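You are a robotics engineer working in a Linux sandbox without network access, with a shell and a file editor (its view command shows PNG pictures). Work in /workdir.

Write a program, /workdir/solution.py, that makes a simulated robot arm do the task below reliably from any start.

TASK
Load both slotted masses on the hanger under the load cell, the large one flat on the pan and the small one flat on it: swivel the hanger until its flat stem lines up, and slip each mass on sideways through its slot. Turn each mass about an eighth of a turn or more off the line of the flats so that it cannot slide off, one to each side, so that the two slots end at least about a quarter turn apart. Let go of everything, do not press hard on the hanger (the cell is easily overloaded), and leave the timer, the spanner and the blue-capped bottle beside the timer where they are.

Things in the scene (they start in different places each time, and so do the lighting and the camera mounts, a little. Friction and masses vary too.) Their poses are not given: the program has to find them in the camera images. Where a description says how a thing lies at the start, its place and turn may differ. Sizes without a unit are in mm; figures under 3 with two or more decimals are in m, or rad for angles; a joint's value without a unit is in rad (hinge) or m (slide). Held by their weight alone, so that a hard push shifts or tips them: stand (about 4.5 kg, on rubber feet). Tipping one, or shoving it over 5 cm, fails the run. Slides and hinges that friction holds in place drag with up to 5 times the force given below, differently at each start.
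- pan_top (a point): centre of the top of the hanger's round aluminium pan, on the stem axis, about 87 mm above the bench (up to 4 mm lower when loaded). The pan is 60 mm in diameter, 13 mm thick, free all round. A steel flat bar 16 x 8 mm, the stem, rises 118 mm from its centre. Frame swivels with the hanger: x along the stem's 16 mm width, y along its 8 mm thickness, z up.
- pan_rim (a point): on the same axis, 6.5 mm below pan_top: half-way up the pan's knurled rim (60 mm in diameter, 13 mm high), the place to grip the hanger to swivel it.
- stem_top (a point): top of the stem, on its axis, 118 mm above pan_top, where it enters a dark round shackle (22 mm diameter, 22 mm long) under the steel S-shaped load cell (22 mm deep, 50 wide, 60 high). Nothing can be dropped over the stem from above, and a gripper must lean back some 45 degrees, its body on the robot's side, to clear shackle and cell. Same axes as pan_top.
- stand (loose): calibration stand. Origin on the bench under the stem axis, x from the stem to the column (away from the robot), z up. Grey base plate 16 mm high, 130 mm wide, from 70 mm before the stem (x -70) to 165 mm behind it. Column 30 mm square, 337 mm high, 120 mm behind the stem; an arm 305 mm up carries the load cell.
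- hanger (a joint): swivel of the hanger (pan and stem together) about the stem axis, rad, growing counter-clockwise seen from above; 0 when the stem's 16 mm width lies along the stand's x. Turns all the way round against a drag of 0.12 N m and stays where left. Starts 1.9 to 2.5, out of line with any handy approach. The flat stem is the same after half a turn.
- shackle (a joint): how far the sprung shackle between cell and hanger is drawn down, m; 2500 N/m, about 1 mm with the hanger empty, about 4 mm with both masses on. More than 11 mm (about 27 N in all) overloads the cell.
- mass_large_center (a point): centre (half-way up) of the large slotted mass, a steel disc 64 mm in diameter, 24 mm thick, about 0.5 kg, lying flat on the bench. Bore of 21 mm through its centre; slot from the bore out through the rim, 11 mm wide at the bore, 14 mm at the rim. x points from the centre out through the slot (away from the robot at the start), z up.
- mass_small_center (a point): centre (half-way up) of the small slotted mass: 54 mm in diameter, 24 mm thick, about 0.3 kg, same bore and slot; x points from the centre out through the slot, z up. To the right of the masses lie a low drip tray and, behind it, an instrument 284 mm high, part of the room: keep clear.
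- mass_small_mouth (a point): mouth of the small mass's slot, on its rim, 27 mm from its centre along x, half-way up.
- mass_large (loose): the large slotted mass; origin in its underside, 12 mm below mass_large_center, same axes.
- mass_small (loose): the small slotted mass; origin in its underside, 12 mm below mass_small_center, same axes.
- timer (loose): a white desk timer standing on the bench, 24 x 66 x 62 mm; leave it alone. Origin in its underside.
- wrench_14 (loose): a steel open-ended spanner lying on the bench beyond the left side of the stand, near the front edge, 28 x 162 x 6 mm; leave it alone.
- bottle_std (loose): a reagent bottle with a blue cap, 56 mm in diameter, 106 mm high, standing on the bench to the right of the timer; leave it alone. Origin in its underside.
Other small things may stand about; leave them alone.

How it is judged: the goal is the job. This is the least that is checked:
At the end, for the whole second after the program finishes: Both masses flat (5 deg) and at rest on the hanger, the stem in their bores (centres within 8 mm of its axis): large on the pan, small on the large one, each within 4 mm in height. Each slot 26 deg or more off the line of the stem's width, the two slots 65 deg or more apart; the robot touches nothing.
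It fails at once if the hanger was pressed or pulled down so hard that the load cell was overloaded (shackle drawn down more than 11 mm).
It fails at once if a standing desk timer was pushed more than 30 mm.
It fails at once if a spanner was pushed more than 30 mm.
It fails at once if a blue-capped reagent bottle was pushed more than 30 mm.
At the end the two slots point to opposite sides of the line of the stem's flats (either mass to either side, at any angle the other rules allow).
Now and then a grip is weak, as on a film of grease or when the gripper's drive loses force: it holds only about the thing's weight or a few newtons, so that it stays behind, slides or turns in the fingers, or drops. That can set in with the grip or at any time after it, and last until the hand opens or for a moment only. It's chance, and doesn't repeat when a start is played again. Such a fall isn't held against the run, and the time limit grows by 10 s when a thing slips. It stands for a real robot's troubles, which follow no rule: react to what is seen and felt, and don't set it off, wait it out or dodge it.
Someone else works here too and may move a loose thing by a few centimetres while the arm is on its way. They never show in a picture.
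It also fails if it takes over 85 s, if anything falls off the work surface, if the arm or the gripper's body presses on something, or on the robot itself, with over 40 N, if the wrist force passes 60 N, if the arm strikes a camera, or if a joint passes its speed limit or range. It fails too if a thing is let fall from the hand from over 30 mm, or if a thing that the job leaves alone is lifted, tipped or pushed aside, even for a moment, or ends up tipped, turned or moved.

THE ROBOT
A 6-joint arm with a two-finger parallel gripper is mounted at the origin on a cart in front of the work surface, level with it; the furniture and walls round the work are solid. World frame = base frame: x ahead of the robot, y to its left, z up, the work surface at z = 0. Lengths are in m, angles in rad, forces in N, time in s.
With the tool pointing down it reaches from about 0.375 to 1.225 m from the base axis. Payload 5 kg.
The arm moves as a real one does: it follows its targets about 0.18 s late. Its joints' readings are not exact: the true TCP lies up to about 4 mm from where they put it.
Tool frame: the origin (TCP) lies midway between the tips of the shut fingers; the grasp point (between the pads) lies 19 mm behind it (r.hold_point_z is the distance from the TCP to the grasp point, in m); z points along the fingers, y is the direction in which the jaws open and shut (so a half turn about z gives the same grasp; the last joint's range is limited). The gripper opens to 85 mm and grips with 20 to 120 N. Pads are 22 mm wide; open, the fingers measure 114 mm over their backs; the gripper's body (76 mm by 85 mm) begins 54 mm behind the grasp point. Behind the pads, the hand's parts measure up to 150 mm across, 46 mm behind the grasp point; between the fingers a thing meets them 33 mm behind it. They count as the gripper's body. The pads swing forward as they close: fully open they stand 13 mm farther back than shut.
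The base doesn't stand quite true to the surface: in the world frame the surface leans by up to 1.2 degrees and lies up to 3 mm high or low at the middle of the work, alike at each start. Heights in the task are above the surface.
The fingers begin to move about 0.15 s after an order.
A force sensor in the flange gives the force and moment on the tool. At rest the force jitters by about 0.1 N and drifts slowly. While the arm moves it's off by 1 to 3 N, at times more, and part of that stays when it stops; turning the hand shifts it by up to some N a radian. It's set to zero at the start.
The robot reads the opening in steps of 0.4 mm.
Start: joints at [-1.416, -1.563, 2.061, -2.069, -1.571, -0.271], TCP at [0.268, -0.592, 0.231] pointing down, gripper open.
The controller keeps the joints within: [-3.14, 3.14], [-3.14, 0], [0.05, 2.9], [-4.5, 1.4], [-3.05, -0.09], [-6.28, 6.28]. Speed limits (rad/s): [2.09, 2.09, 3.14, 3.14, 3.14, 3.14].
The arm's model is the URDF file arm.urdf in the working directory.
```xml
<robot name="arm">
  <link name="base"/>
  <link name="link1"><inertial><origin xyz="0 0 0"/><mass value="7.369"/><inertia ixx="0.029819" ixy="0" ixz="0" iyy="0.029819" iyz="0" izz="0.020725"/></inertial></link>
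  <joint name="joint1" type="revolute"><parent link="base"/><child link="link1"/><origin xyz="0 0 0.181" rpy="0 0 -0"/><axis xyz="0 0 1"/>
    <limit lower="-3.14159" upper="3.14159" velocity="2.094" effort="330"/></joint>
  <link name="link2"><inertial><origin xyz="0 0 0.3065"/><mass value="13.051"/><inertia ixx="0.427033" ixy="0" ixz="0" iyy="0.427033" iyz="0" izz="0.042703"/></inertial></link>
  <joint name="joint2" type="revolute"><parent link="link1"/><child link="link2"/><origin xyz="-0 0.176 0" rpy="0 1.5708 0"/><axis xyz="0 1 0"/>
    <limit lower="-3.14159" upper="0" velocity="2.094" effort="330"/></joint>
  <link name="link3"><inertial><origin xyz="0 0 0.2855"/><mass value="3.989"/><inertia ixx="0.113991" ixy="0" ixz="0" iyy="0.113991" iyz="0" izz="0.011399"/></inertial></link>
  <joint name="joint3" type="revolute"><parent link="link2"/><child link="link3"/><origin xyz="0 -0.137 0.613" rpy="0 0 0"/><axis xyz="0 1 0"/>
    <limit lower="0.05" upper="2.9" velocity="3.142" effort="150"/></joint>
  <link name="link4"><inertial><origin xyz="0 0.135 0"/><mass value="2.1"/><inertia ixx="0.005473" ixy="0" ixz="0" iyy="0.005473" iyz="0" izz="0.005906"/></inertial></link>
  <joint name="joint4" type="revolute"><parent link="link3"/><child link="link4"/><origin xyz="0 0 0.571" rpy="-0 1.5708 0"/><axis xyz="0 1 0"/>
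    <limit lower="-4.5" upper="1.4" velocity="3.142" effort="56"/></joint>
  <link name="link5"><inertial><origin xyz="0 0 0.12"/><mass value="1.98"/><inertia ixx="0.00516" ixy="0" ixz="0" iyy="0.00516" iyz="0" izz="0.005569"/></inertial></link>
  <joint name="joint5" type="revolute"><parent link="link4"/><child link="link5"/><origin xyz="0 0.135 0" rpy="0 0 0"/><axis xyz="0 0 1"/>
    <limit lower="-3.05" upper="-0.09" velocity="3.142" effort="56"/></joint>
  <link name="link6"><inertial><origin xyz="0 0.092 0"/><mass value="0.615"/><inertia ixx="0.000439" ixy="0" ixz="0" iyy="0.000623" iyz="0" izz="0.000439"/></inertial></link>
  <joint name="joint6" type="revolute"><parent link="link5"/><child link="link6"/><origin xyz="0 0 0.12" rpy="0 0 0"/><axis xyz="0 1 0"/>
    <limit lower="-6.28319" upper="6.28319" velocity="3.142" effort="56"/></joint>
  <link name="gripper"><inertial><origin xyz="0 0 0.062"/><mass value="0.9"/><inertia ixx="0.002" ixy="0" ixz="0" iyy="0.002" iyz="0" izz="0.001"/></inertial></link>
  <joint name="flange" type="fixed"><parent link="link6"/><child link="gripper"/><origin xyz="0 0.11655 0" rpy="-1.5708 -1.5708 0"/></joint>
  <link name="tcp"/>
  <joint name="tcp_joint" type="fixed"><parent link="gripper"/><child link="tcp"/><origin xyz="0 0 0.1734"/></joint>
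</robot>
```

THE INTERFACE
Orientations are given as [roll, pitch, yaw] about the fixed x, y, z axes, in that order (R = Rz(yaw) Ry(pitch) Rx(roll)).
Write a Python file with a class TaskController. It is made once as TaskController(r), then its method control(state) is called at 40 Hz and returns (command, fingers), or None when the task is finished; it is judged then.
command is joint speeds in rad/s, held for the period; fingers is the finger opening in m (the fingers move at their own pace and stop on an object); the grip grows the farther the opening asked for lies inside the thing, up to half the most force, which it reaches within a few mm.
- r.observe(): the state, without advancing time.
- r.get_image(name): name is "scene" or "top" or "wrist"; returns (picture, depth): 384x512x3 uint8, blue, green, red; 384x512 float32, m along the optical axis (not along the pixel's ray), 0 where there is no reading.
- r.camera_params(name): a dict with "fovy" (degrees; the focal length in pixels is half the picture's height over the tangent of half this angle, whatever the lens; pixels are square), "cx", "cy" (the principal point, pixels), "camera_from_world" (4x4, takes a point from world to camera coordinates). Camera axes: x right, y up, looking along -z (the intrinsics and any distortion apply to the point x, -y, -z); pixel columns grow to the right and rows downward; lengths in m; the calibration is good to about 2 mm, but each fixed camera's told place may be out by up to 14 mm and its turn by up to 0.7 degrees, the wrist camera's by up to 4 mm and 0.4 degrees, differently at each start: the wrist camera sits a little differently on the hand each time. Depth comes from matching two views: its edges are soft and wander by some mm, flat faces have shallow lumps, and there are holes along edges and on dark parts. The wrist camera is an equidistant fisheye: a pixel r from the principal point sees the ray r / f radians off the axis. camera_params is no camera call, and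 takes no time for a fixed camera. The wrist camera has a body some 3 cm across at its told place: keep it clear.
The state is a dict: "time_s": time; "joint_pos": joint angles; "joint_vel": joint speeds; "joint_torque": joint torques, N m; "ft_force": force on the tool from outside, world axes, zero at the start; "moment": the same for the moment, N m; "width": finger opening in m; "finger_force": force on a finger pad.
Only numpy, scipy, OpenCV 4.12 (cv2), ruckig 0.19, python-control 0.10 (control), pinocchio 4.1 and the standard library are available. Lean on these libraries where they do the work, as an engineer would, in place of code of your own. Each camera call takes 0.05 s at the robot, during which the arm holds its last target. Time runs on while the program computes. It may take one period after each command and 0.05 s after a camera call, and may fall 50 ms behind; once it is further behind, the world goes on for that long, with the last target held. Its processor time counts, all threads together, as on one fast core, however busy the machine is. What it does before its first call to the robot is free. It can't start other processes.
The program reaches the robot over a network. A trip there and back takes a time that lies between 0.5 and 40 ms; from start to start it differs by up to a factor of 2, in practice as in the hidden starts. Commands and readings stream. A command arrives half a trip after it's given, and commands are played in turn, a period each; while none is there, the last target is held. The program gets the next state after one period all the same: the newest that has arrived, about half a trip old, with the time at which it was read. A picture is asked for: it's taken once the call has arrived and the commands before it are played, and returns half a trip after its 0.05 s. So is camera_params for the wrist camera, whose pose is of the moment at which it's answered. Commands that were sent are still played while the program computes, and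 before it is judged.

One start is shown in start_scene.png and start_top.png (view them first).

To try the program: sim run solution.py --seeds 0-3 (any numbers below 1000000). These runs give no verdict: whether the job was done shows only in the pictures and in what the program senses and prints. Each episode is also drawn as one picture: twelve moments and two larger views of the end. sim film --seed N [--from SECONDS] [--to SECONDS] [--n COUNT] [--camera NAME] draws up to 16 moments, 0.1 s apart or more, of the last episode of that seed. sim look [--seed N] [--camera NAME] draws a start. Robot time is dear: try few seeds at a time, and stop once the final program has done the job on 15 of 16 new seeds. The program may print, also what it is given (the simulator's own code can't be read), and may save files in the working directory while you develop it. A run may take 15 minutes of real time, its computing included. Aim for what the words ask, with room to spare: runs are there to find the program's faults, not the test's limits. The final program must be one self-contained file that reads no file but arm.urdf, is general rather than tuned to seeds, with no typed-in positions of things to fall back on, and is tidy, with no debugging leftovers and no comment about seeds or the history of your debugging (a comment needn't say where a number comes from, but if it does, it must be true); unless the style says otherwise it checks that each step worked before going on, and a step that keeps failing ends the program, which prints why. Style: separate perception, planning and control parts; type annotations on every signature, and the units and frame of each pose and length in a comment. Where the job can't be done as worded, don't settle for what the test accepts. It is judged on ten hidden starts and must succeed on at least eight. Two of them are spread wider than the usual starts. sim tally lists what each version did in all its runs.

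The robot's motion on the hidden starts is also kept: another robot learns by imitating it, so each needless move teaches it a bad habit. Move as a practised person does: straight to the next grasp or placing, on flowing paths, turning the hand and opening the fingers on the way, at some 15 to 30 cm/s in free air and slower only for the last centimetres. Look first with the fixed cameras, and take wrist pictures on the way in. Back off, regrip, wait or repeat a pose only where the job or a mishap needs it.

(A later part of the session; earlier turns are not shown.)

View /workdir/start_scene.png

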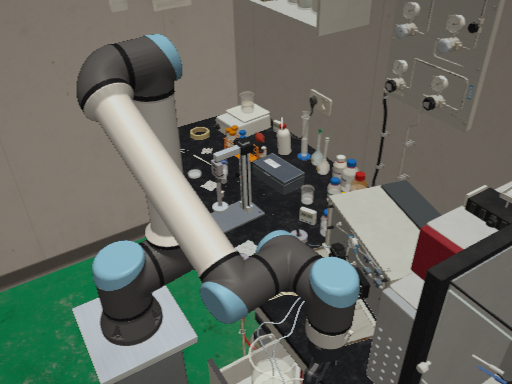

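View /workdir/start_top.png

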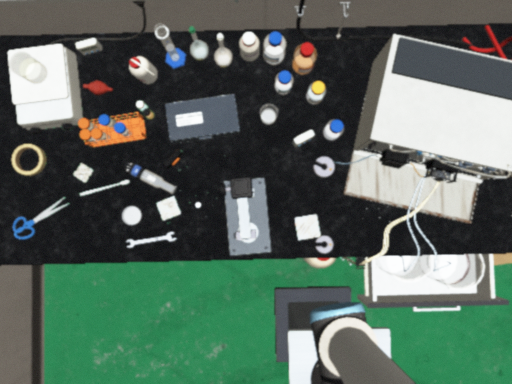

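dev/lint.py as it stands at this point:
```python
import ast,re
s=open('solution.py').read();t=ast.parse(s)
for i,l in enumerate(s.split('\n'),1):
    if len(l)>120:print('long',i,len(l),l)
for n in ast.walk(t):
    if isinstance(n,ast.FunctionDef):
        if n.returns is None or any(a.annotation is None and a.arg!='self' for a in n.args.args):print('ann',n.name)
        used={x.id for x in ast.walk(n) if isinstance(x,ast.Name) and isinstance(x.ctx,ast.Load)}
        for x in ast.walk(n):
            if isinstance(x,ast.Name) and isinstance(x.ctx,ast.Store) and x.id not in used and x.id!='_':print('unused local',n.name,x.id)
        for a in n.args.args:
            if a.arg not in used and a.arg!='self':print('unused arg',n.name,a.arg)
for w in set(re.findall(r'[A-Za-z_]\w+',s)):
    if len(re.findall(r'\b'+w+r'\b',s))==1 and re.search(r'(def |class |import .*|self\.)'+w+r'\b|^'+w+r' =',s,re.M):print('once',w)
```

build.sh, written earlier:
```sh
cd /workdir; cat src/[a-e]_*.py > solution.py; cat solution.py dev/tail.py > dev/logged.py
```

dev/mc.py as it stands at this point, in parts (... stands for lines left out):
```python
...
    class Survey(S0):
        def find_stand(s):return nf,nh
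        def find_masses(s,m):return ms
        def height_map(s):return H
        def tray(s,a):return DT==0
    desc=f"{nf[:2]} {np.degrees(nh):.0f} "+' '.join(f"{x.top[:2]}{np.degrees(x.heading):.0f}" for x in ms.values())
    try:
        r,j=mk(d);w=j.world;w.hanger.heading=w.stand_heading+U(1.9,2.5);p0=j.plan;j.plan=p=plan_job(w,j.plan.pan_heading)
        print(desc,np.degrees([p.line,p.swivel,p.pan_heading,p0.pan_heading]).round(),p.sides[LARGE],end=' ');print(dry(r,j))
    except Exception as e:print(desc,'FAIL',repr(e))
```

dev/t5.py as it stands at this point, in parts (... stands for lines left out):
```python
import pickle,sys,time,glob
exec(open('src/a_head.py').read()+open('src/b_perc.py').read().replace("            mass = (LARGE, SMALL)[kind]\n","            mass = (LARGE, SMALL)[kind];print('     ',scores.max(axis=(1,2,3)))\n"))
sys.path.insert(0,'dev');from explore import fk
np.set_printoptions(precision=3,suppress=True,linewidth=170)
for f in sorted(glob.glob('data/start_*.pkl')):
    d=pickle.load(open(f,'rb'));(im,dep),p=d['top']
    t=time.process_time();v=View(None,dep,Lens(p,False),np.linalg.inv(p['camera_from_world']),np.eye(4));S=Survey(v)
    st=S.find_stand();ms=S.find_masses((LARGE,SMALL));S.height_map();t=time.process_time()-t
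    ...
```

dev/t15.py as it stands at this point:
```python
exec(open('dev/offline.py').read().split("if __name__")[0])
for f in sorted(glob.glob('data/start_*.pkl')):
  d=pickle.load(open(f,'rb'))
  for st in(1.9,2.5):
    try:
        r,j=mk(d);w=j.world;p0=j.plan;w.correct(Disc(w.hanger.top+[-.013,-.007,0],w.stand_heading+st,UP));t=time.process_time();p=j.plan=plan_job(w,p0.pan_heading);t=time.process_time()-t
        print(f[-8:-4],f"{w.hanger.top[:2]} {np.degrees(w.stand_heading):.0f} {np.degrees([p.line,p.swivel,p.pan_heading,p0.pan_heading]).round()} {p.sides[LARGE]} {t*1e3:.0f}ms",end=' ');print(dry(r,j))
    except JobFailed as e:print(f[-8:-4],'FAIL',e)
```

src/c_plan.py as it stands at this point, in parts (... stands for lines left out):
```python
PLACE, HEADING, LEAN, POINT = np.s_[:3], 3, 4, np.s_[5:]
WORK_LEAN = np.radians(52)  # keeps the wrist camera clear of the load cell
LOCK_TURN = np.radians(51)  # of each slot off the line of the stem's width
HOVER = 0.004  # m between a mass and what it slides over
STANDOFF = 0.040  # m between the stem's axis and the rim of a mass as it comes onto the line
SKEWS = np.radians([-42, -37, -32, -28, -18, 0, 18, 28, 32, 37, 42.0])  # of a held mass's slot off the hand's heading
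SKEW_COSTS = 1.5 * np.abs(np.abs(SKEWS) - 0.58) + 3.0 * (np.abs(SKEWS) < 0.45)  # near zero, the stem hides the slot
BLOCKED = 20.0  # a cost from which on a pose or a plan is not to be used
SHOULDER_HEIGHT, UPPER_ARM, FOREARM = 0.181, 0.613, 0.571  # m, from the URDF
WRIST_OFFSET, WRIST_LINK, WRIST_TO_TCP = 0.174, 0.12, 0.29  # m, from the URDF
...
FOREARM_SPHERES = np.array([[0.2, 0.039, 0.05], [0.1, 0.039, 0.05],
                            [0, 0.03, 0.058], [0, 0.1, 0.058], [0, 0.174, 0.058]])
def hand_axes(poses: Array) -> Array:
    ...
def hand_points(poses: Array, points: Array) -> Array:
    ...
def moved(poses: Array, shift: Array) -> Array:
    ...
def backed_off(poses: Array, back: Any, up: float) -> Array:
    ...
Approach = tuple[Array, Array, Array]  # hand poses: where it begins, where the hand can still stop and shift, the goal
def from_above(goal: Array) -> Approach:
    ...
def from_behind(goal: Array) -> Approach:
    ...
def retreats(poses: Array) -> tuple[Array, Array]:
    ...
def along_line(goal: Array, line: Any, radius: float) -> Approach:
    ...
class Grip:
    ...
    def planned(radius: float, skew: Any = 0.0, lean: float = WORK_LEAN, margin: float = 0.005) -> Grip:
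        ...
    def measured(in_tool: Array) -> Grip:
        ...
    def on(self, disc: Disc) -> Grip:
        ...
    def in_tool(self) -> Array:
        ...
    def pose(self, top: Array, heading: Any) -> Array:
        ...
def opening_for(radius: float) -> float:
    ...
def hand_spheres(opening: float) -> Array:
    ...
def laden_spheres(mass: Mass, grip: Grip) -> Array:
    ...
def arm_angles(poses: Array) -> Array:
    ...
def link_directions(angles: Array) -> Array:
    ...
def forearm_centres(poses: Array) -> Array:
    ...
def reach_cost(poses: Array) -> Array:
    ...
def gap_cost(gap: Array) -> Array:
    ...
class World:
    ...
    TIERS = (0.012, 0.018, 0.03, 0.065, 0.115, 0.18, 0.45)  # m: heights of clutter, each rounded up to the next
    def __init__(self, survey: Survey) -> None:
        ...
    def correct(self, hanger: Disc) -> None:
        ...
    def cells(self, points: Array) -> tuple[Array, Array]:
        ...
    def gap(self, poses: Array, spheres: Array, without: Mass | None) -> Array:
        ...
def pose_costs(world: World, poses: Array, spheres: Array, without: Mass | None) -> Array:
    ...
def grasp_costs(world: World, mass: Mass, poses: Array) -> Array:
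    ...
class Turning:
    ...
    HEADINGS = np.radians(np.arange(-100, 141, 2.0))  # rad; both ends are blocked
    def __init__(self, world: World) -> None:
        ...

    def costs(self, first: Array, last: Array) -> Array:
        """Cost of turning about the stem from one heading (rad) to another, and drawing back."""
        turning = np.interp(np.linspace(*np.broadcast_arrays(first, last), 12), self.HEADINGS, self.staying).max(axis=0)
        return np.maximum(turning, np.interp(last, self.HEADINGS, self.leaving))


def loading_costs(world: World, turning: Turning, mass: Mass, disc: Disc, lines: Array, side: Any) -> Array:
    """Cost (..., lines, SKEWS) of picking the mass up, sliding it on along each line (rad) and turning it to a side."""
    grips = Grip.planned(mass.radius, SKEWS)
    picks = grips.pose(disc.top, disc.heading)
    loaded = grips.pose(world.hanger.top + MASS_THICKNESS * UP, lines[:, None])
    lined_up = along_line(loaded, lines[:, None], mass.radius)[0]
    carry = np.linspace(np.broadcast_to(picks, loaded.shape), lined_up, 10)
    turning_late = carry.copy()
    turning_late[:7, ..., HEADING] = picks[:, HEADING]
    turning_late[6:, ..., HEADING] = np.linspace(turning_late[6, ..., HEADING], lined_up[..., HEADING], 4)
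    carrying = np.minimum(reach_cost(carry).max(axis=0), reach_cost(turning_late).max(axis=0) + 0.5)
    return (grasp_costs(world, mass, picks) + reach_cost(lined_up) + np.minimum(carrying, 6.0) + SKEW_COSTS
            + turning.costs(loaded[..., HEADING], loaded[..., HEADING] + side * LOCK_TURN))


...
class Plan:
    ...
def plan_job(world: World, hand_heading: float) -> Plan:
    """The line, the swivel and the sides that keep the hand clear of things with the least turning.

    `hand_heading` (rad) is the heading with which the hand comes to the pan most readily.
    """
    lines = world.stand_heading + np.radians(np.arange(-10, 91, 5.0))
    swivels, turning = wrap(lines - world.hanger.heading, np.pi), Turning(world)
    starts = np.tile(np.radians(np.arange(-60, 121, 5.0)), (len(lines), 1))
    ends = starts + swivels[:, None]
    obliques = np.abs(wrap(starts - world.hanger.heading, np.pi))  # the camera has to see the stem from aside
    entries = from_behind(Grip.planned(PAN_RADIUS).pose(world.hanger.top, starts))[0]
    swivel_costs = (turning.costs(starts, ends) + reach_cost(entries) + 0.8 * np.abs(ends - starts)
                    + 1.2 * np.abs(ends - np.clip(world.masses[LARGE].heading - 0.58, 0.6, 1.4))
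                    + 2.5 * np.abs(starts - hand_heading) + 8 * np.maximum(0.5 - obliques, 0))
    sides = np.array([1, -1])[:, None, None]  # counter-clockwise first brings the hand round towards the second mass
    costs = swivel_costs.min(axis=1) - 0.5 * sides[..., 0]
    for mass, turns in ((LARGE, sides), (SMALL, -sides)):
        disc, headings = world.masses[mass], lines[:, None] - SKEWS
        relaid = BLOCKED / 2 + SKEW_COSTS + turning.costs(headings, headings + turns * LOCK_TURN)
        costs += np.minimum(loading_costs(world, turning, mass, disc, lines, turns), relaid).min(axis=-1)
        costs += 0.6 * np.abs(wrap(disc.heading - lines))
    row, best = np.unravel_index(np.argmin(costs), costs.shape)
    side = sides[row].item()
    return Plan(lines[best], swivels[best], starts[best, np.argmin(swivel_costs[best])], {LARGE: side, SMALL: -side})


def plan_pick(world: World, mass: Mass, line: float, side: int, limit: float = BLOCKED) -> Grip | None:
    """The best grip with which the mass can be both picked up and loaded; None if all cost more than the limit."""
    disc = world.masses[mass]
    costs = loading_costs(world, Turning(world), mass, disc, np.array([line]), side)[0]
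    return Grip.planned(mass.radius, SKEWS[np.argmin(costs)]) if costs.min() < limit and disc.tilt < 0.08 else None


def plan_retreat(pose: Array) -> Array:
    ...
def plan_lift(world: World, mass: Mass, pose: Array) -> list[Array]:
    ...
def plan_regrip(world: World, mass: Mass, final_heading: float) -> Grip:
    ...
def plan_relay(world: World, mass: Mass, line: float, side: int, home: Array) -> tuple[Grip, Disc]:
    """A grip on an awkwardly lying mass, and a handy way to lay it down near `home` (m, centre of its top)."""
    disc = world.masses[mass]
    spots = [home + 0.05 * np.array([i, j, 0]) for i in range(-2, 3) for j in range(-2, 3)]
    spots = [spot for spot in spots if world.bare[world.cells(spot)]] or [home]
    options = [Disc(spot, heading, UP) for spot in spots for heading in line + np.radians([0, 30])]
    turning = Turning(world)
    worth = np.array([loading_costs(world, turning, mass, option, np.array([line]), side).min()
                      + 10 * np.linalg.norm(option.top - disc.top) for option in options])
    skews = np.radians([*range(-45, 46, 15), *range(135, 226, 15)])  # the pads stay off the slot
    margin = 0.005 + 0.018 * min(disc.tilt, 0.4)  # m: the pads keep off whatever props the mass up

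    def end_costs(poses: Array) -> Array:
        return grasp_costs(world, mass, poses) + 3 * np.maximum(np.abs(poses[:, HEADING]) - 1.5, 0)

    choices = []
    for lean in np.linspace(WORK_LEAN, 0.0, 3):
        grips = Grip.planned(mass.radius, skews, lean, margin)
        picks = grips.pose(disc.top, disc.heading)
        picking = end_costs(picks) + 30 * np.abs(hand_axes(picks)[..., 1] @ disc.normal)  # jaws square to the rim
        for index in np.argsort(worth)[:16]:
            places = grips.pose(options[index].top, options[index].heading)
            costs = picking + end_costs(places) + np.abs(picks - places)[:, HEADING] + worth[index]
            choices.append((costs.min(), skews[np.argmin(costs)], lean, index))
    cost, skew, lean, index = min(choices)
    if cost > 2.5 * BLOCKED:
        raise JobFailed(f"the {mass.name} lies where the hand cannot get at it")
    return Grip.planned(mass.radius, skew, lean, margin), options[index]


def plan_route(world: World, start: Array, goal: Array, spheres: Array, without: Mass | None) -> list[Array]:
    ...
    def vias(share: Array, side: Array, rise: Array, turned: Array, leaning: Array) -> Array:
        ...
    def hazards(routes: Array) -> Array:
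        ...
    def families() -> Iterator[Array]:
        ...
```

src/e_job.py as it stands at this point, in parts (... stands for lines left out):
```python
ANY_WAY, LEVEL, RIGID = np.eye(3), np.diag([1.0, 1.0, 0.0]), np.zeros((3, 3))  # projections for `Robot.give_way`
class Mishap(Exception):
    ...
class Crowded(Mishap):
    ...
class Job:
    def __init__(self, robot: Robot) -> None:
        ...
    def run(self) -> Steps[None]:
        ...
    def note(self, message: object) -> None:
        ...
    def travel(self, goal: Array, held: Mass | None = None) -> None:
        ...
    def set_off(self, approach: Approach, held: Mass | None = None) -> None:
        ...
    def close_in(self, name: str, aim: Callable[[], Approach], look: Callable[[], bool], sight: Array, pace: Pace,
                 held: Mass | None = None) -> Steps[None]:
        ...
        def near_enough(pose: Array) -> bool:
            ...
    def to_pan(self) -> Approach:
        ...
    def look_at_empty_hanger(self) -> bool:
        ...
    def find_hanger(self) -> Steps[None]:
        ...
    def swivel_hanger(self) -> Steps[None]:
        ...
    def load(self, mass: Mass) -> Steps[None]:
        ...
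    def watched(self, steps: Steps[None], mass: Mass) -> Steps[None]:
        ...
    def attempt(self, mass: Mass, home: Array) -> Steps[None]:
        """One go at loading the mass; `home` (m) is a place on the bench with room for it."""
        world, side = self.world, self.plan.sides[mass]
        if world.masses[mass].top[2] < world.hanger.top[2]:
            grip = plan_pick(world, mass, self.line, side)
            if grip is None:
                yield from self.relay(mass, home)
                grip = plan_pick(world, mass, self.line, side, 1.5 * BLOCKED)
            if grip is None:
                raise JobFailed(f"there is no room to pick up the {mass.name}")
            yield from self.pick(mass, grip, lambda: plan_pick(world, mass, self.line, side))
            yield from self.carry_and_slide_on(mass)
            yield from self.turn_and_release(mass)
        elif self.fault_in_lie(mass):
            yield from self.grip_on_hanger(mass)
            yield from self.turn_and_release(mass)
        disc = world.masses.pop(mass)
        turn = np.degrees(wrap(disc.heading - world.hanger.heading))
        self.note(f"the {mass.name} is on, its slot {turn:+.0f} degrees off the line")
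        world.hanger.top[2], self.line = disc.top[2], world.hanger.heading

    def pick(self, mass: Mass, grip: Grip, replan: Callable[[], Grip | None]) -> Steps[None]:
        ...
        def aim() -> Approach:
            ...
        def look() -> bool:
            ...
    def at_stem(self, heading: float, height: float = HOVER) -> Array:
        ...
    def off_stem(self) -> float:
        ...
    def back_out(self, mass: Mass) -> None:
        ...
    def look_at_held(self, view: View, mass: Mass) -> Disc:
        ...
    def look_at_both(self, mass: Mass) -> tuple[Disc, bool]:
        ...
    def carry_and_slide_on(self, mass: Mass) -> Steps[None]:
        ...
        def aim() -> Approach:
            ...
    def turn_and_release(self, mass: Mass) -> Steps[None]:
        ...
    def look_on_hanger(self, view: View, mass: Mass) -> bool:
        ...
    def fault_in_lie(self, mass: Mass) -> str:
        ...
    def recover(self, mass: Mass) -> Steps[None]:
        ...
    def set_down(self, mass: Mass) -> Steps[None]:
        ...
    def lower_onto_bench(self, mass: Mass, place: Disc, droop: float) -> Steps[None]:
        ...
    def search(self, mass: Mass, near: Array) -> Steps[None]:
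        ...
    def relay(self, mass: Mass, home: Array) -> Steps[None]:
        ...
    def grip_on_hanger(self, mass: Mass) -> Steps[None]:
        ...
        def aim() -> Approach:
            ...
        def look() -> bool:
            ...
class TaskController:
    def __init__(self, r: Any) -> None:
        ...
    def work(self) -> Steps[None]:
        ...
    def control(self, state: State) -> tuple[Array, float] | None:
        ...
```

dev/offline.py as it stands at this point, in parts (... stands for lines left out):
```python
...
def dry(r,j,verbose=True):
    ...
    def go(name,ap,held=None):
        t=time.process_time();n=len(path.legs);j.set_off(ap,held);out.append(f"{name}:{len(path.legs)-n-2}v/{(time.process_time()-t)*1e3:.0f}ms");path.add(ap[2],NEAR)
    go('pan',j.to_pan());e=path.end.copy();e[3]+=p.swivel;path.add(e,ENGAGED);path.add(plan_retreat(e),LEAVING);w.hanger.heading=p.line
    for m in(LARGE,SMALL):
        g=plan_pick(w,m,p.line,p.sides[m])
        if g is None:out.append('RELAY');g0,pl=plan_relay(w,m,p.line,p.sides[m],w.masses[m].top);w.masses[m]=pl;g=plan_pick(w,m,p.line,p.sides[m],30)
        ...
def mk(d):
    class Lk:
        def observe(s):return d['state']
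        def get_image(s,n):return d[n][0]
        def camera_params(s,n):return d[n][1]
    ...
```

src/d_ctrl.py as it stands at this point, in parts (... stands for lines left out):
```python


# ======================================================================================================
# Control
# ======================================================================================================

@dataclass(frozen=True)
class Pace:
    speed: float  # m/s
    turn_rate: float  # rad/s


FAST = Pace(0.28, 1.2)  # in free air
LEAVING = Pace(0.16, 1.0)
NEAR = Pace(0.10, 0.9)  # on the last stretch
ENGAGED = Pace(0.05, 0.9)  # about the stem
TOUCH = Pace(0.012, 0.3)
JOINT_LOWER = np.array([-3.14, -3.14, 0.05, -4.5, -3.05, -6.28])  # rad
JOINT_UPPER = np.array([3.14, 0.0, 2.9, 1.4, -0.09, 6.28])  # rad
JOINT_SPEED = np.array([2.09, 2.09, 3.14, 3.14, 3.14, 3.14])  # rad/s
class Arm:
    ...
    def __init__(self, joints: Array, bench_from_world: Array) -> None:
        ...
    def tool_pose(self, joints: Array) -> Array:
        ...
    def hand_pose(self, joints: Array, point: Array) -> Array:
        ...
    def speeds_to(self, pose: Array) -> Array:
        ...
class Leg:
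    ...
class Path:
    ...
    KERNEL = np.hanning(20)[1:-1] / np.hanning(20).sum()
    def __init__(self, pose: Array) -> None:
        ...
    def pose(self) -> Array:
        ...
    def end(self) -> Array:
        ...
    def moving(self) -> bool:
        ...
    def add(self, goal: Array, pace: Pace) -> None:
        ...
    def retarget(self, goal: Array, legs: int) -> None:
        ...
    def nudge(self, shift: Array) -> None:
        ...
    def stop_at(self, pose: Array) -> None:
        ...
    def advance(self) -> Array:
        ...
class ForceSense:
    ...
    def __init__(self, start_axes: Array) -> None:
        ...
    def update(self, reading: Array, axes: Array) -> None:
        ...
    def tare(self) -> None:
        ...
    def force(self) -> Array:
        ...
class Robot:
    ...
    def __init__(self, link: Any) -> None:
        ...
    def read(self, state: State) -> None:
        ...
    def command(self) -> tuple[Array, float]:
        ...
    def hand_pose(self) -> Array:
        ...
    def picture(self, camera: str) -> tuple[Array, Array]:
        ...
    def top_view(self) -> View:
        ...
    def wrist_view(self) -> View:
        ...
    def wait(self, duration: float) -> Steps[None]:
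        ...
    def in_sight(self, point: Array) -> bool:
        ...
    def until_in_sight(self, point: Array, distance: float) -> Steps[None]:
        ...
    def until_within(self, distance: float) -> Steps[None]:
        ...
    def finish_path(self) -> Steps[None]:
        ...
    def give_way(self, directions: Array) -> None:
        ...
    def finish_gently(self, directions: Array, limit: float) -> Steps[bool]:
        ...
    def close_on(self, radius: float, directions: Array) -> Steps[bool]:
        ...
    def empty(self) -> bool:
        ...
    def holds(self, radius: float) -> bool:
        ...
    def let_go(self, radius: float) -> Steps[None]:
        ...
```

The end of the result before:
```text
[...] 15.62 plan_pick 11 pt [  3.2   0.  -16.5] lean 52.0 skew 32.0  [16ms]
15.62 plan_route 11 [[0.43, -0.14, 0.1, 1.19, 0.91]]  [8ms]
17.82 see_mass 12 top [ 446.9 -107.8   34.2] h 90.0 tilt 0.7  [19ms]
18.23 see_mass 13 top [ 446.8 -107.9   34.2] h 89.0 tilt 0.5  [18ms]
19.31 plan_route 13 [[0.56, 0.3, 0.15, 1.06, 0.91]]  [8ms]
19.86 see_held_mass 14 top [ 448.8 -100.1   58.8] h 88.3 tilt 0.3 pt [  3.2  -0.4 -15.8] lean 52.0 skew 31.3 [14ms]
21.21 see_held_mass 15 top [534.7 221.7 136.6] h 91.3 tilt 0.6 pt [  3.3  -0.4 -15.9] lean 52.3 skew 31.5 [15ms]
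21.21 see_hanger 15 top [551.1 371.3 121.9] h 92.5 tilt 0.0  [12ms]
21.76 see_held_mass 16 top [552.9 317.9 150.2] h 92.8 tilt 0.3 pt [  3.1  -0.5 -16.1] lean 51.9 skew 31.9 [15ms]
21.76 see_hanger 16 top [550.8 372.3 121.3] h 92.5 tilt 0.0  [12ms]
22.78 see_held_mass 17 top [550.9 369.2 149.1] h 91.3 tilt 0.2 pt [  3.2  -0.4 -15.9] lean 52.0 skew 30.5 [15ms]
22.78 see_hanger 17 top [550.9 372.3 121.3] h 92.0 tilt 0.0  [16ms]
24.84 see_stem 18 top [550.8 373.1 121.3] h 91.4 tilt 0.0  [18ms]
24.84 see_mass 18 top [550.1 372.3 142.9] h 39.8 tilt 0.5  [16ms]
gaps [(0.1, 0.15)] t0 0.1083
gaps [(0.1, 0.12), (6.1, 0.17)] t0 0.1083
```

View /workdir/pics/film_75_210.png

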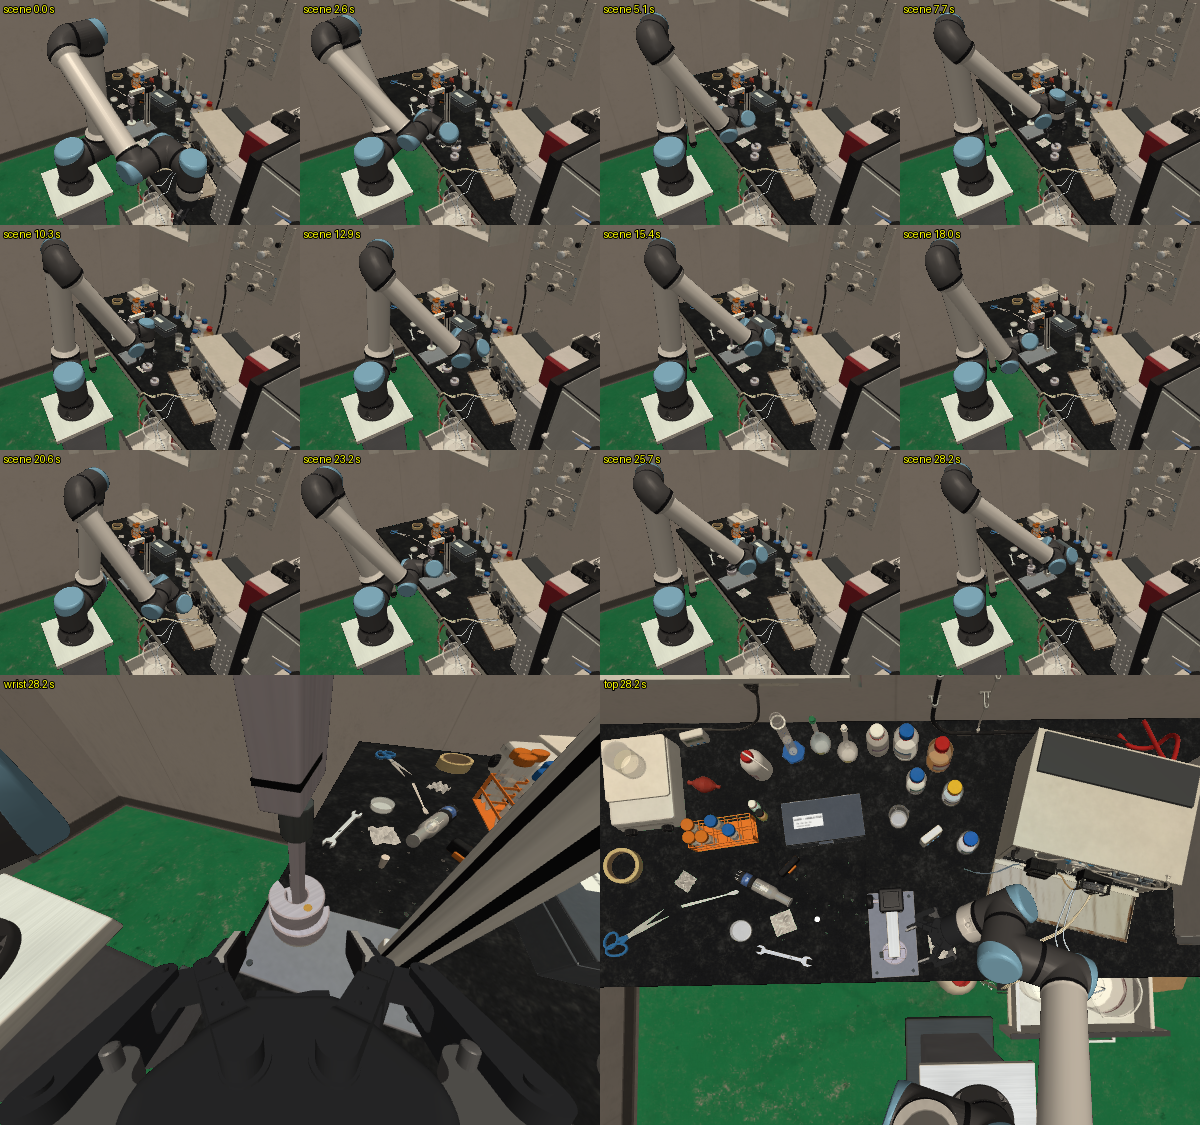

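```bash
cd /workdir && export OMP_NUM_THREADS=1; sed "s/    except Exception as e:print(desc,'FAIL',repr(e))/    except Exception as e:\n        np.set_printoptions(precision=0);T=Turning(w);print(np.c_[np.degrees(T.HEADINGS),T.staying,T.leaving][68:106:2].T,w.masses,sep='\\\\n')\n        for m,x in w.masses.items():print(loading_costs(w,T,m,x,np.array([p.line]),p.sides[m]),grasp_costs(w,m,Grip.planned(m.radius,SKEWS).pose(x.top,x.heading)))\n        break/" dev/mc.py > dev/mc2.py; python dev/mc2.py 1 1.2 70 | tail -7
```

```text
[0.521 0.344] 16 [0.491 0.123]66 [0.464 0.031]89 [ 76. -85.  75.  75.] -1 pan:0v/9ms pick-42:1v/27ms carry:0v/8ms pick28:0v/8ms carry:0v/8ms T 17.2 v 0.55(j4) err 0.0 self 56
[0.5   0.329] -6 [0.473 0.106]68 [0.562 0.141]101 [ 54. -71.  75.  75.] -1 pan:0v/9ms pick-28:1v/35ms carry:0v/8ms pick42:0v/26ms carry:0v/8ms T 16.2 v 0.56(j4) err 0.0 self 55
[0.473 0.228] -15 [ 0.42  -0.058]94 [0.491 0.022]112 [ 70. -47.  90.  80.] -1 [[ 36.  40.  44.  48.  52.  56.  60.  64.  68.  72.  76.  80.  84.  88.  92.  96. 100. 104. 108.]
 [  3.   2.   1.   1.   1.   1.   0.   0.   0.   0.   1.   1.   1.   1.   1.   2.   2.  30.  58.]
 [  1.   1.   1.   1.   1.   1.   1.   0.   0.   0.   0.   0.   0.   0.   0.   0.   0.   0.   0.]]
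{Mass(name='small mass', radius=0.027, weight=2.9): Disc(top=array([0., 0., 0.]), heading=np.float64(1.7533226385228189), normal=array([0., 0., 1.]))}
[[762. 762. 762. 691. 458. 156.  31.  83. 122. 158. 176.]] [409. 409. 409. 338. 117.   0.   0.   0.   0.   0.   0.]
```

```bash
cd /workdir && export OMP_NUM_THREADS=1; python - <<'E'
F=['src/b_perc.py','src/c_plan.py','src/d_ctrl.py','src/e_job.py','dev/offline.py']
def sub(a,b,k=1):
    n=0
    for f in F:
        s=open(f).read();n+=s.count(a);open(f,'w').write(s.replace(a,b))
    assert n==k,(a,n)
def between(f,a,b,new):
    s=open(f).read();i=s.index(a);j=s.index(b,i) if b else len(s);open(f,'w').write(s[:i]+new+s[j:])
sub('''side: int, limit: float = BLOCKED) -> Grip | None:
    """The best grip with which the mass can be both picked up and loaded; None if all cost more than the limit."""''','''side: int) -> Grip | None:
    """The best grip with which the mass can be both picked up and loaded; None if there is none."""''')
sub("if costs.min() < limit and disc.tilt","if costs.min() < BLOCKED and disc.tilt")
sub("side, 1.5 * BLOCKED)","side)")
sub("p.sides[m],30)","p.sides[m])")
between(F[1],"def loading_costs(","@dataclass(frozen=True)\nclass Plan",'''def lined_up(world: World, mass: Mass, lines: Array) -> Array:
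    """Hand poses (lines, SKEWS, 8) with the held mass before the stem, ready to slide on along each line (rad)."""
    loaded = Grip.planned(mass.radius, SKEWS).pose(world.hanger.top + MASS_THICKNESS * UP, lines[:, None])
    return along_line(loaded, lines[:, None], mass.radius)[0]


def fetching_costs(world: World, mass: Mass, disc: Disc, lines: Array) -> Array:
    """Cost (lines, SKEWS) of picking the mass up where it lies and carrying it to each line (rad)."""
    picks, ends = Grip.planned(mass.radius, SKEWS).pose(disc.top, disc.heading), lined_up(world, mass, lines)
    carry = np.linspace(np.broadcast_to(picks, ends.shape), ends, 10)
    turning_late = carry.copy()
    turning_late[:7, ..., HEADING] = picks[:, HEADING]
    turning_late[6:, ..., HEADING] = np.linspace(turning_late[6, ..., HEADING], ends[..., HEADING], 4)
    carrying = np.minimum(reach_cost(carry).max(axis=0), reach_cost(turning_late).max(axis=0) + 0.5)
    return grasp_costs(world, mass, picks) + np.minimum(carrying, 6.0)


def hanging_costs(world: World, turning: Turning, mass: Mass, lines: Array, side: Any) -> Array:
    """Cost (..., lines, SKEWS) of sliding the held mass on along each line (rad) and turning it to the side(s)."""
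    poses = lined_up(world, mass, lines)
    return reach_cost(poses) + SKEW_COSTS + turning.costs(poses[..., HEADING], poses[..., HEADING] + side * LOCK_TURN)


''')
between(F[1],"        disc, headings = world.masses[mass]","        costs += 0.6",'''        disc = world.masses[mass]
        fetching = np.minimum(fetching_costs(world, mass, disc, lines), BLOCKED / 2)  # at worst it is laid handier
        costs += (fetching + hanging_costs(world, turning, mass, lines, turns)).min(axis=-1)
''')
sub('''    disc = world.masses[mass]
    costs = loading_costs(world, Turning(world), mass, disc, np.array([line]), side)[0]
''','''    disc, lines = world.masses[mass], np.array([line])
    costs = fetching_costs(world, mass, disc, lines) + hanging_costs(world, Turning(world), mass, lines, side)
''')
sub('''    turning = Turning(world)
    worth = np.array([loading_costs(world, turning, mass, option, np.array([line]), side).min()
''','''    hanging = hanging_costs(world, Turning(world), mass, np.array([line]), side)
    worth = np.array([(fetching_costs(world, mass, option, np.array([line])) + hanging).min()
''')
E
sh dev/build.sh; python dev/lint.py | grep -v once
(python dev/t15.py | sed -E 's#/?[0-9]*ms##g' > /tmp/t15b.txt) & for k in 1 2; do (python dev/mc.py $k 1.2 70 | sed 's#/[0-9]*ms##g' > /tmp/mc$k.txt) & done; python dev/t11.py 1 | grep -c FAIL; wait
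cat /tmp/mc1.txt /tmp/mc2.txt | wc -l; grep -hE 'FAIL|RELAY|2v|err [1-9]|self (1?[0-9]|-.*)$' /tmp/mc1.txt /tmp/mc2.txt; sed -E 's#/?[0-9]*ms##g' /tmp/t15.txt | diff - /tmp/t15b.txt; wc -l /tmp/t15b.txt; grep -c FAIL /tmp/t15b.txt
```

```text
0
140
[0.473 0.228] -15 [ 0.42  -0.058]94 [0.491 0.022]112 [ 30. -87.  75.  75.] -1 pan:0v pick-32:1v carry:0v pick42:1v carry:2v T 19.9 v 0.56(j6) err 0.0 self 20
[0.468 0.224] -14 [ 0.454 -0.076]97 [0.531 0.031]99 [-19.  49. -30. -30.] 1 pan:1v pick32:2v carry:2v pick0:1v carry:2v T 20.8 v 0.56(j4) err 0.0 self 25
[0.44 0.39] -12 [0.423 0.203]86 [ 0.515 -0.012]92 [-22.  64.   5.  15.] -1 pan:1v pick-32:0v carry:1v pick28:1v carry:2v T 20.4 v 0.57(j6) err 0.0 self 26
[0.545 0.389] 1 [0.676 0.072]124 [0.42  0.168]94 [ 61. -75.  75.  75.] 1 pan:0v RELAY pick42:1v carry:0v pick-28:0v carry:0v T 16.8 v 0.55(j1) err 0.0 self 76
[0.47  0.239] -12 [0.608 0.071]120 [0.493 0.019]106 [  8.  72. -15. -15.] 1 pan:1v pick42:0v carry:1v pick28:1v carry:2v T 19.2 v 0.56(j4) err 0.0 self 27
[0.464 0.254] -14 [0.561 0.06 ]64 [ 0.472 -0.112]97 [ 11. -89.  70.  80.] 1 pan:0v pick37:1v carry:1v pick28:1v carry:2v T 20.0 v 0.57(j2) err 0.0 self 24
21c21
< s200 [0.453 0.389] -7 [ 83. -19.  75.  80.] 1  pan:0v pick42:0v carry:0v pick28:0v carry:0v T 15.3 v 0.53(j4) err 0.0 self 35
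---
> s200 [0.453 0.389] -7 [ 48. -54.  75.  80.] 1  pan:0v pick37:1v carry:0v pick37:0v carry:0v T 16.8 v 0.55(j1) err 0.0 self 27
80 /tmp/t15b.txt
0
```

```bash
cd /workdir && md5sum solution.py | tee dev/final.md5 && sim run solution.py --seeds 108-111 | tee dev/v2.txt
```

```text
3b6e9f1b418f2f8a0628958e261c1897  solution.py
seed 108: ran (25.32 s, 0.11 s of it while the program computed)
  peaks (forces smoothed over 0.04 s; joint_speed as a share of its limit): {'wrist_N': 25.06, 'joint_speed': 0.51}; upsets: ['mass_large was moved 27 mm at 2.0 s']
  printed:
     15.6 s: the large mass is on, its slot +53 degrees off the line
     23.5 s: the small mass is on, its slot -53 degrees off the line
seed 109: ran (24.01 s, 0.1 s of it while the program computed)
  peaks (forces smoothed over 0.04 s; joint_speed as a share of its limit): {'wrist_N': 19.03, 'joint_speed': 0.53}
  printed:
     14.0 s: the large mass is on, its slot +51 degrees off the line
     22.2 s: the small mass is on, its slot -50 degrees off the line
seed 110: ran (27.75 s, 0.12 s of it while the program computed)
  peaks (forces smoothed over 0.04 s; joint_speed as a share of its limit): {'wrist_N': 21.51, 'joint_speed': 0.51}
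  printed:
     15.2 s: the large mass is on, its slot +54 degrees off the line
     18.3 s: the small mass has left the fingers
     25.9 s: the small mass is on, its slot -52 degrees off the line
seed 111: ran (26.4 s, 0.11 s of it while the program computed)
  peaks (forces smoothed over 0.04 s; joint_speed as a share of its limit): {'wrist_N': 18.78, 'joint_speed': 0.55}
  printed:
     15.6 s: the large mass is on, its slot +51 degrees off the line
     24.6 s: the small mass is on, its slot -52 degrees off the line
seed 108 drawn, picture: /workdir/pics/film_80_108.png
seed 109 drawn, picture: /workdir/pics/film_80_109.png
seed 110 drawn, picture: /workdir/pics/film_80_110.png
seed 111 drawn, picture: /workdir/pics/film_80_111.png
4 run
```

```bash
cd /workdir && sim run solution.py --seeds 112-115 | tee -a dev/v2.txt
```

```text
seed 112: ran (23.87 s, 0.1 s of it while the program computed)
  peaks (forces smoothed over 0.04 s; joint_speed as a share of its limit): {'wrist_N': 17.47, 'joint_speed': 0.52}
  printed:
     15.0 s: the large mass is on, its slot +51 degrees off the line
     22.0 s: the small mass is on, its slot -51 degrees off the line
seed 113: ran (25.46 s, 0.12 s of it while the program computed)
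  peaks (forces smoothed over 0.04 s; joint_speed as a share of its limit): {'wrist_N': 18.73, 'joint_speed': 0.51}
  printed:
     15.4 s: the large mass is on, its slot +51 degrees off the line
     23.6 s: the small mass is on, its slot -51 degrees off the line
seed 114: ran (25.19 s, 0.12 s of it while the program computed)
  peaks (forces smoothed over 0.04 s; joint_speed as a share of its limit): {'wrist_N': 12.79, 'joint_speed': 0.5}
  printed:
     15.1 s: the large mass is on, its slot +51 degrees off the line
     23.4 s: the small mass is on, its slot -50 degrees off the line
seed 115: ran (25.19 s, 0.11 s of it while the program computed)
  peaks (forces smoothed over 0.04 s; joint_speed as a share of its limit): {'wrist_N': 16.12, 'joint_speed': 0.49}
  printed:
     15.5 s: the large mass is on, its slot +52 degrees off the line
     23.4 s: the small mass is on, its slot -54 degrees off the line
seed 112 drawn, picture: /workdir/pics/film_84_112.png
seed 113 drawn, picture: /workdir/pics/film_84_113.png
seed 114 drawn, picture: /workdir/pics/film_84_114.png
seed 115 drawn, picture: /workdir/pics/film_84_115.png
4 run
```

```bash
cd /workdir && sim run solution.py --seeds 116-119 | tee -a dev/v2.txt
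```

```text
seed 116: ran (30.28 s, 0.18 s of it while the program computed)
  peaks (forces smoothed over 0.04 s; joint_speed as a share of its limit): {'wrist_N': 13.32, 'joint_speed': 0.54}
  printed:
     14.2 s: the large mass is on, its slot +52 degrees off the line
     14.2 s: the small mass has to be laid handier first
     28.5 s: the small mass is on, its slot -51 degrees off the line
seed 117: ran (24.57 s, 0.11 s of it while the program computed)
  peaks (forces smoothed over 0.04 s; joint_speed as a share of its limit): {'wrist_N': 13.93, 'joint_speed': 0.54}; upsets: ['mass_large was moved 29 mm at 2.6 s']
  printed:
     14.5 s: the large mass is on, its slot -52 degrees off the line
     22.8 s: the small mass is on, its slot +51 degrees off the line
seed 118: ran (24.14 s, 0.2 s of it while the program computed)
  peaks (forces smoothed over 0.04 s; joint_speed as a share of its limit): {'wrist_N': 21.5, 'joint_speed': 0.55}; upsets: ['mass_large was moved 15 mm at 2.5 s']
  printed:
     15.2 s: the large mass is on, its slot +51 degrees off the line
     22.3 s: the small mass is on, its slot -50 degrees off the line
seed 119: ran (28.17 s, 0.08 s of it while the program computed)
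  peaks (forces smoothed over 0.04 s; joint_speed as a share of its limit): {'wrist_N': 20.92, 'joint_speed': 0.54}; upsets: ['mass_large was moved 27 mm at 8.3 s']
  printed:
     10.7 s: the large mass has left the fingers
     18.9 s: the large mass is on, its slot +51 degrees off the line
     26.4 s: the small mass is on, its slot -51 degrees off the line
seed 116 drawn, picture: /workdir/pics/film_88_116.png
seed 117 drawn, picture: /workdir/pics/film_88_117.png
seed 118 drawn, picture: /workdir/pics/film_88_118.png
seed 119 drawn, picture: /workdir/pics/film_88_119.png
4 run
```

```bash
cd /workdir && sim run solution.py --seeds 120-123 | tee -a dev/v2.txt; python - <<'E'
import cv2,re,numpy as np
ims=[]
for s,f in re.findall(r'seed (\d+) drawn, picture: (\S+)',open('/workdir/dev/v2.txt').read()):
    im=cv2.imread(f)[675:,:600][130:330,180:420];im=cv2.resize(im,None,fx=2,fy=2,interpolation=cv2.INTER_CUBIC);cv2.putText(im,s,(5,25),0,.8,(0,255,255),2);ims.append(im)
while len(ims)%4:ims.append(ims[0]*0)
cv2.imwrite('/workdir/pics/ends.png',np.vstack([np.hstack(ims[i:i+4]) for i in range(0,len(ims),4)]))
E
md5sum -c dev/final.md5; sim tally | tail -14
```

View /workdir/pics/ends.png

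```text
seed 120: ran (23.08 s, 0.08 s of it while the program computed)
  peaks (forces smoothed over 0.04 s; joint_speed as a share of its limit): {'wrist_N': 19.14, 'joint_speed': 0.53}
  printed:
     13.8 s: the large mass is on, its slot +52 degrees off the line
     21.2 s: the small mass is on, its slot -50 degrees off the line
seed 121: ran (29.55 s, 0.21 s of it while the program computed)
  peaks (forces smoothed over 0.04 s; joint_speed as a share of its limit): {'wrist_N': 21.18, 'joint_speed': 0.54}; upsets: ['mass_large was moved 15 mm at 2.2 s']
  printed:
      8.1 s: the large mass now lies where the hand has no room
      8.1 s: the large mass has to be laid handier first
     20.6 s: the large mass is on, its slot +51 degrees off the line
     27.7 s: the small mass is on, its slot -52 degrees off the line
seed 122: ran (25.83 s, 0.1 s of it while the program computed)
  peaks (forces smoothed over 0.04 s; joint_speed as a share of its limit): {'wrist_N': 15.39, 'joint_speed': 0.54}; upsets: ['mass_large was moved 25 mm at 2.8 s']
  printed:
     15.3 s: the large mass is on, its slot +52 degrees off the line
     24.0 s: the small mass is on, its slot -50 degrees off the line
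seed 123: ran (24.16 s, 0.13 s of it while the program computed)
  peaks (forces smoothed over 0.04 s; joint_speed as a share of its limit): {'wrist_N': 13.69, 'joint_speed': 0.53}; upsets: ['mass_large was moved 18 mm at 2.4 s']
  printed:
     14.8 s: the large mass is on, its slot +53 degrees off the line
     22.3 s: the small mass is on, its slot -50 degrees off the line
seed 120 drawn, picture: /workdir/pics/film_92_120.png
seed 121 drawn, picture: /workdir/pics/film_92_121.png
seed 122 drawn, picture: /workdir/pics/film_92_122.png
seed 123 drawn, picture: /workdir/pics/film_92_123.png
4 run
solution.py: OK
versions 1-4: 15 runs
version 5, dev/logged.py: 4 runs, on seeds 2-5; peak wrist force 25 N, highest fall 0 mm, largest shift of a thing to be left alone 0 mm
version 6, dev/logged.py: 8 runs, on seeds 6-13; peak wrist force 26 N, highest fall 0 mm, largest shift of a thing to be left alone 0 mm
version 7, dev/f_a.py: 1 runs, on seeds 7; peak wrist force 16 N, highest fall 2 mm, largest shift of a thing to be left alone 0 mm
version 8, dev/f_b.py: 1 runs, on seeds 9; peak wrist force 17 N, highest fall 35 mm, largest shift of a thing to be left alone 0 mm
version 9, dev/f_b.py: 1 runs, on seeds 9; peak wrist force 19 N, highest fall 58 mm, largest shift of a thing to be left alone 0 mm
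version 10, dev/f_b.py: 1 runs, on seeds 9; peak wrist force 23 N, highest fall 50 mm, largest shift of a thing to be left alone 0 mm
version 11, solution.py: 4 runs, on seeds 100-103; peak wrist force 17 N, highest fall 0 mm, largest shift of a thing to be left alone 0 mm
version 12, dev/logged.py: 1 runs, on seeds 102; peak wrist force 15 N, highest fall 0 mm, largest shift of a thing to be left alone 0 mm
version 13, solution.py: 4 runs, on seeds 104-107; peak wrist force 23 N, highest fall 0 mm, largest shift of a thing to be left alone 0 mm
version 14, dev/grab2.py: 32 runs, on seeds 105-106,200-229; peak wrist force 0 N, highest fall 0 mm, largest shift of a thing to be left alone 0 mm
version 15, dev/logged.py: 4 runs, on seeds 105-106,210,220; peak wrist force 21 N, highest fall 1 mm, largest shift of a thing to be left alone 0 mm
version 16, solution.py as it stands: 16 runs, on seeds 108-123; peak wrist force 25 N, highest fall 1 mm, largest shift of a thing to be left alone 0 mm
```

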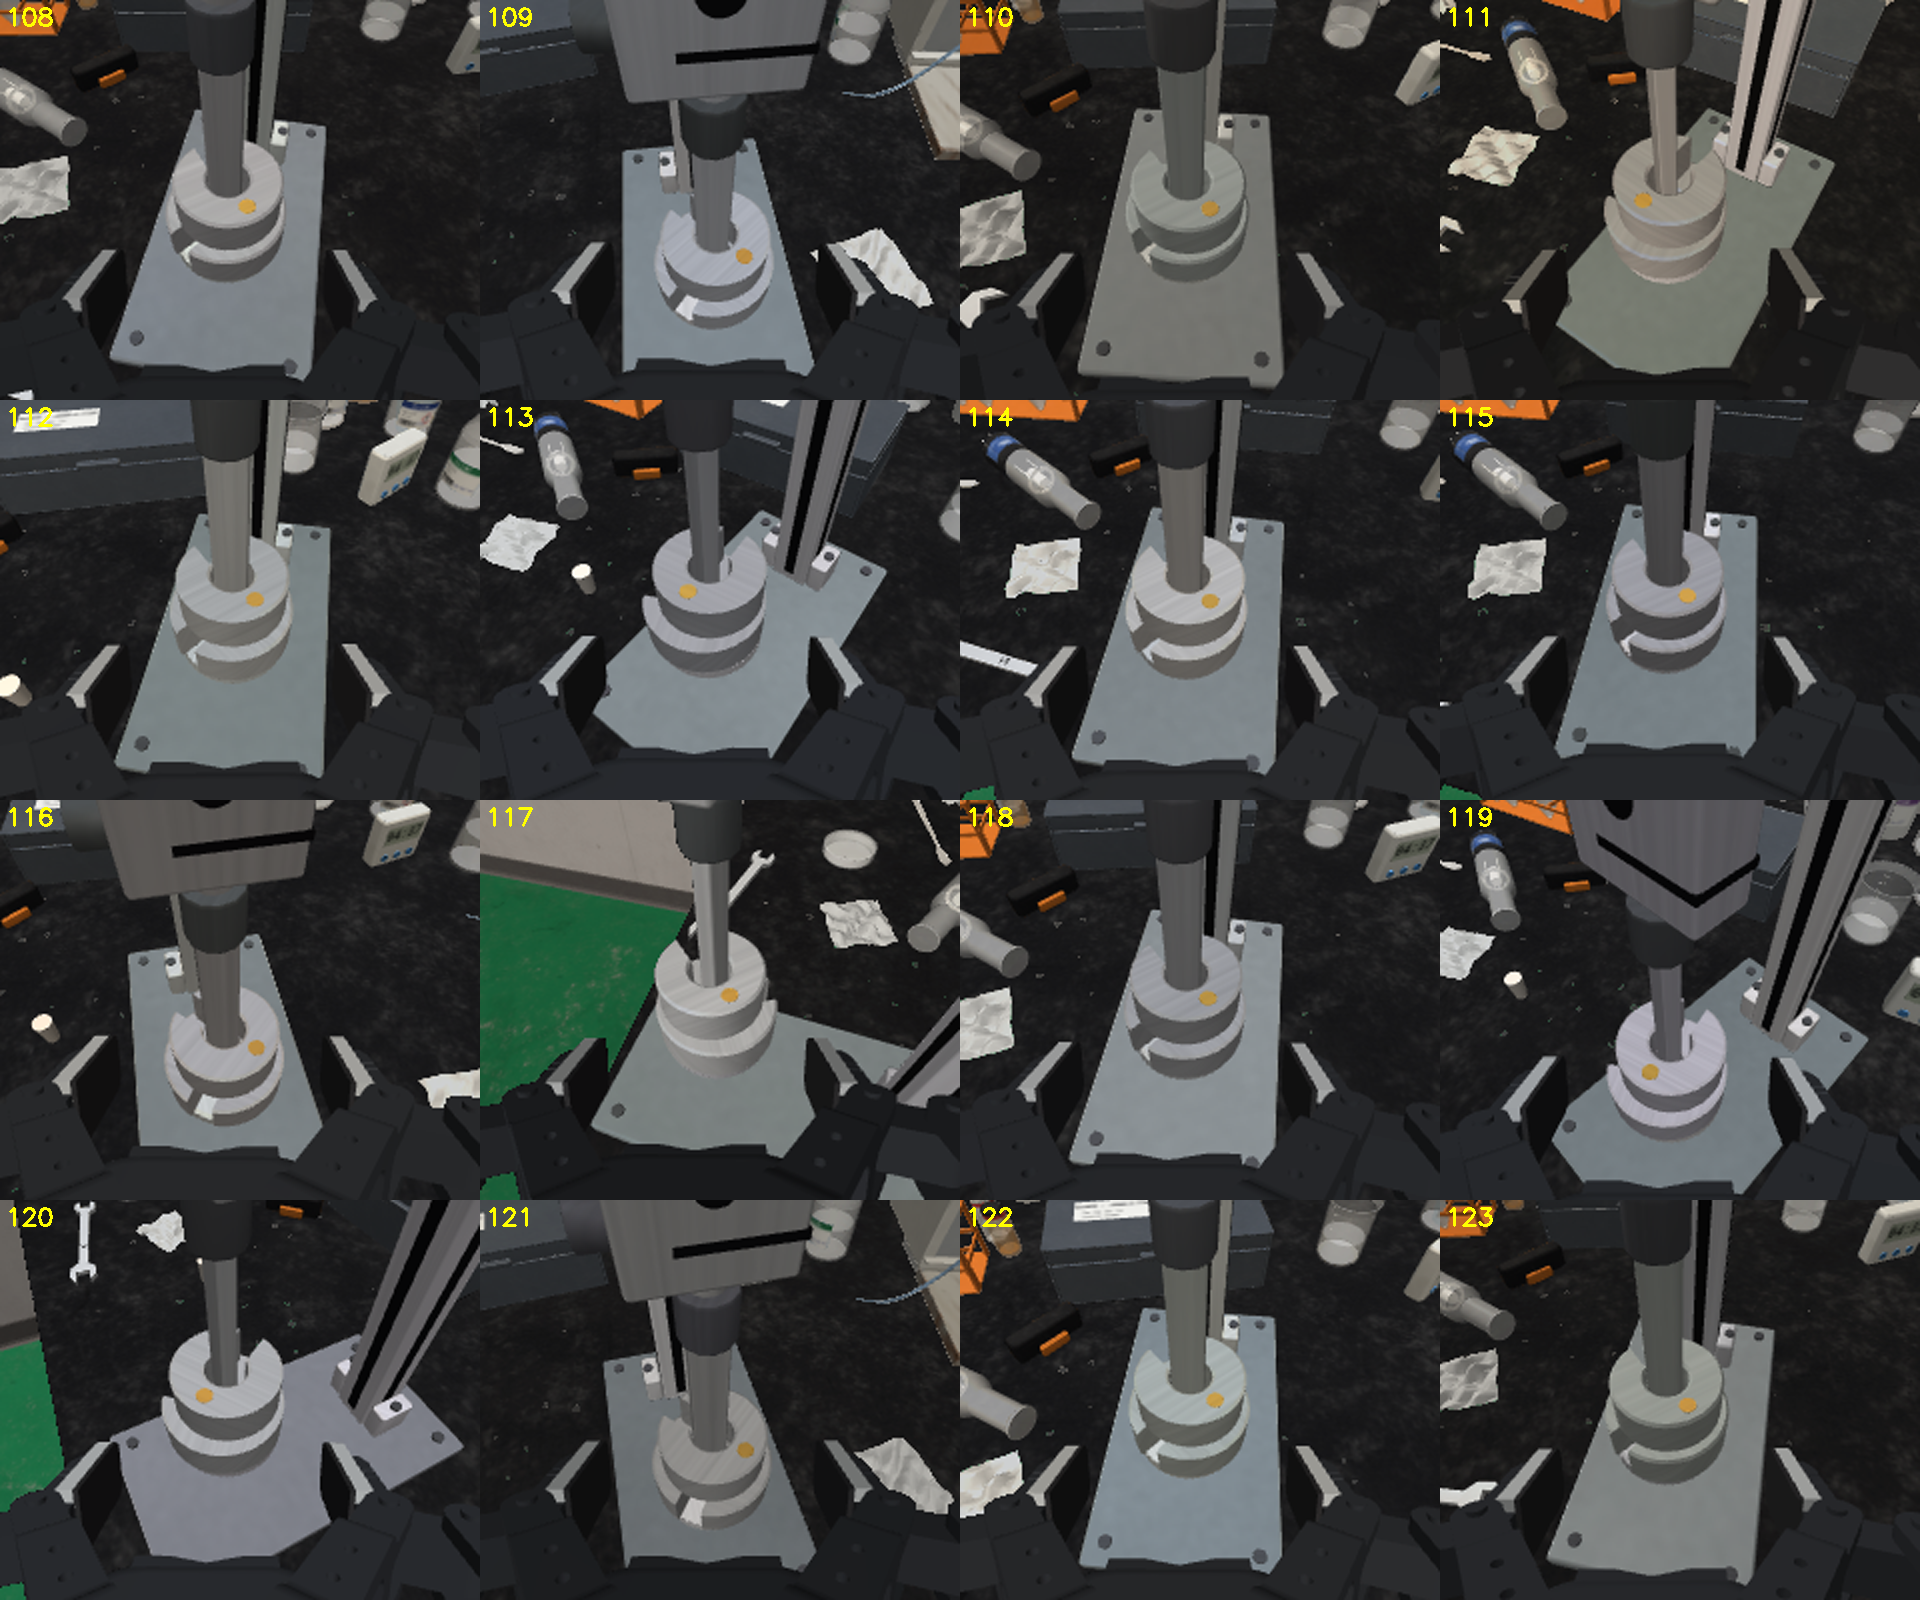

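```bash
cd /workdir && grep -nEi 'seed|debug|todo|pickle|\bopen\(|print\(|urdf' solution.py; python dev/lint.py; md5sum -c dev/final.md5; wc -l solution.py
```

```text
572:SHOULDER_HEIGHT, UPPER_ARM, FOREARM = 0.181, 0.613, 0.571  # m, from the URDF
573:WRIST_OFFSET, WRIST_LINK, WRIST_TO_TCP = 0.174, 0.12, 0.29  # m, from the URDF
1044:        self.model = pin.buildModelFromUrdf("arm.urdf")
1337:        print(f"{self.robot.state['time_s']:5.1f} s: {message}")
1759:            print(f"Giving up: {failure}.")
once numpy
once TaskController
once pinocchio
once annotations
solution.py: OK
1770 solution.py
```

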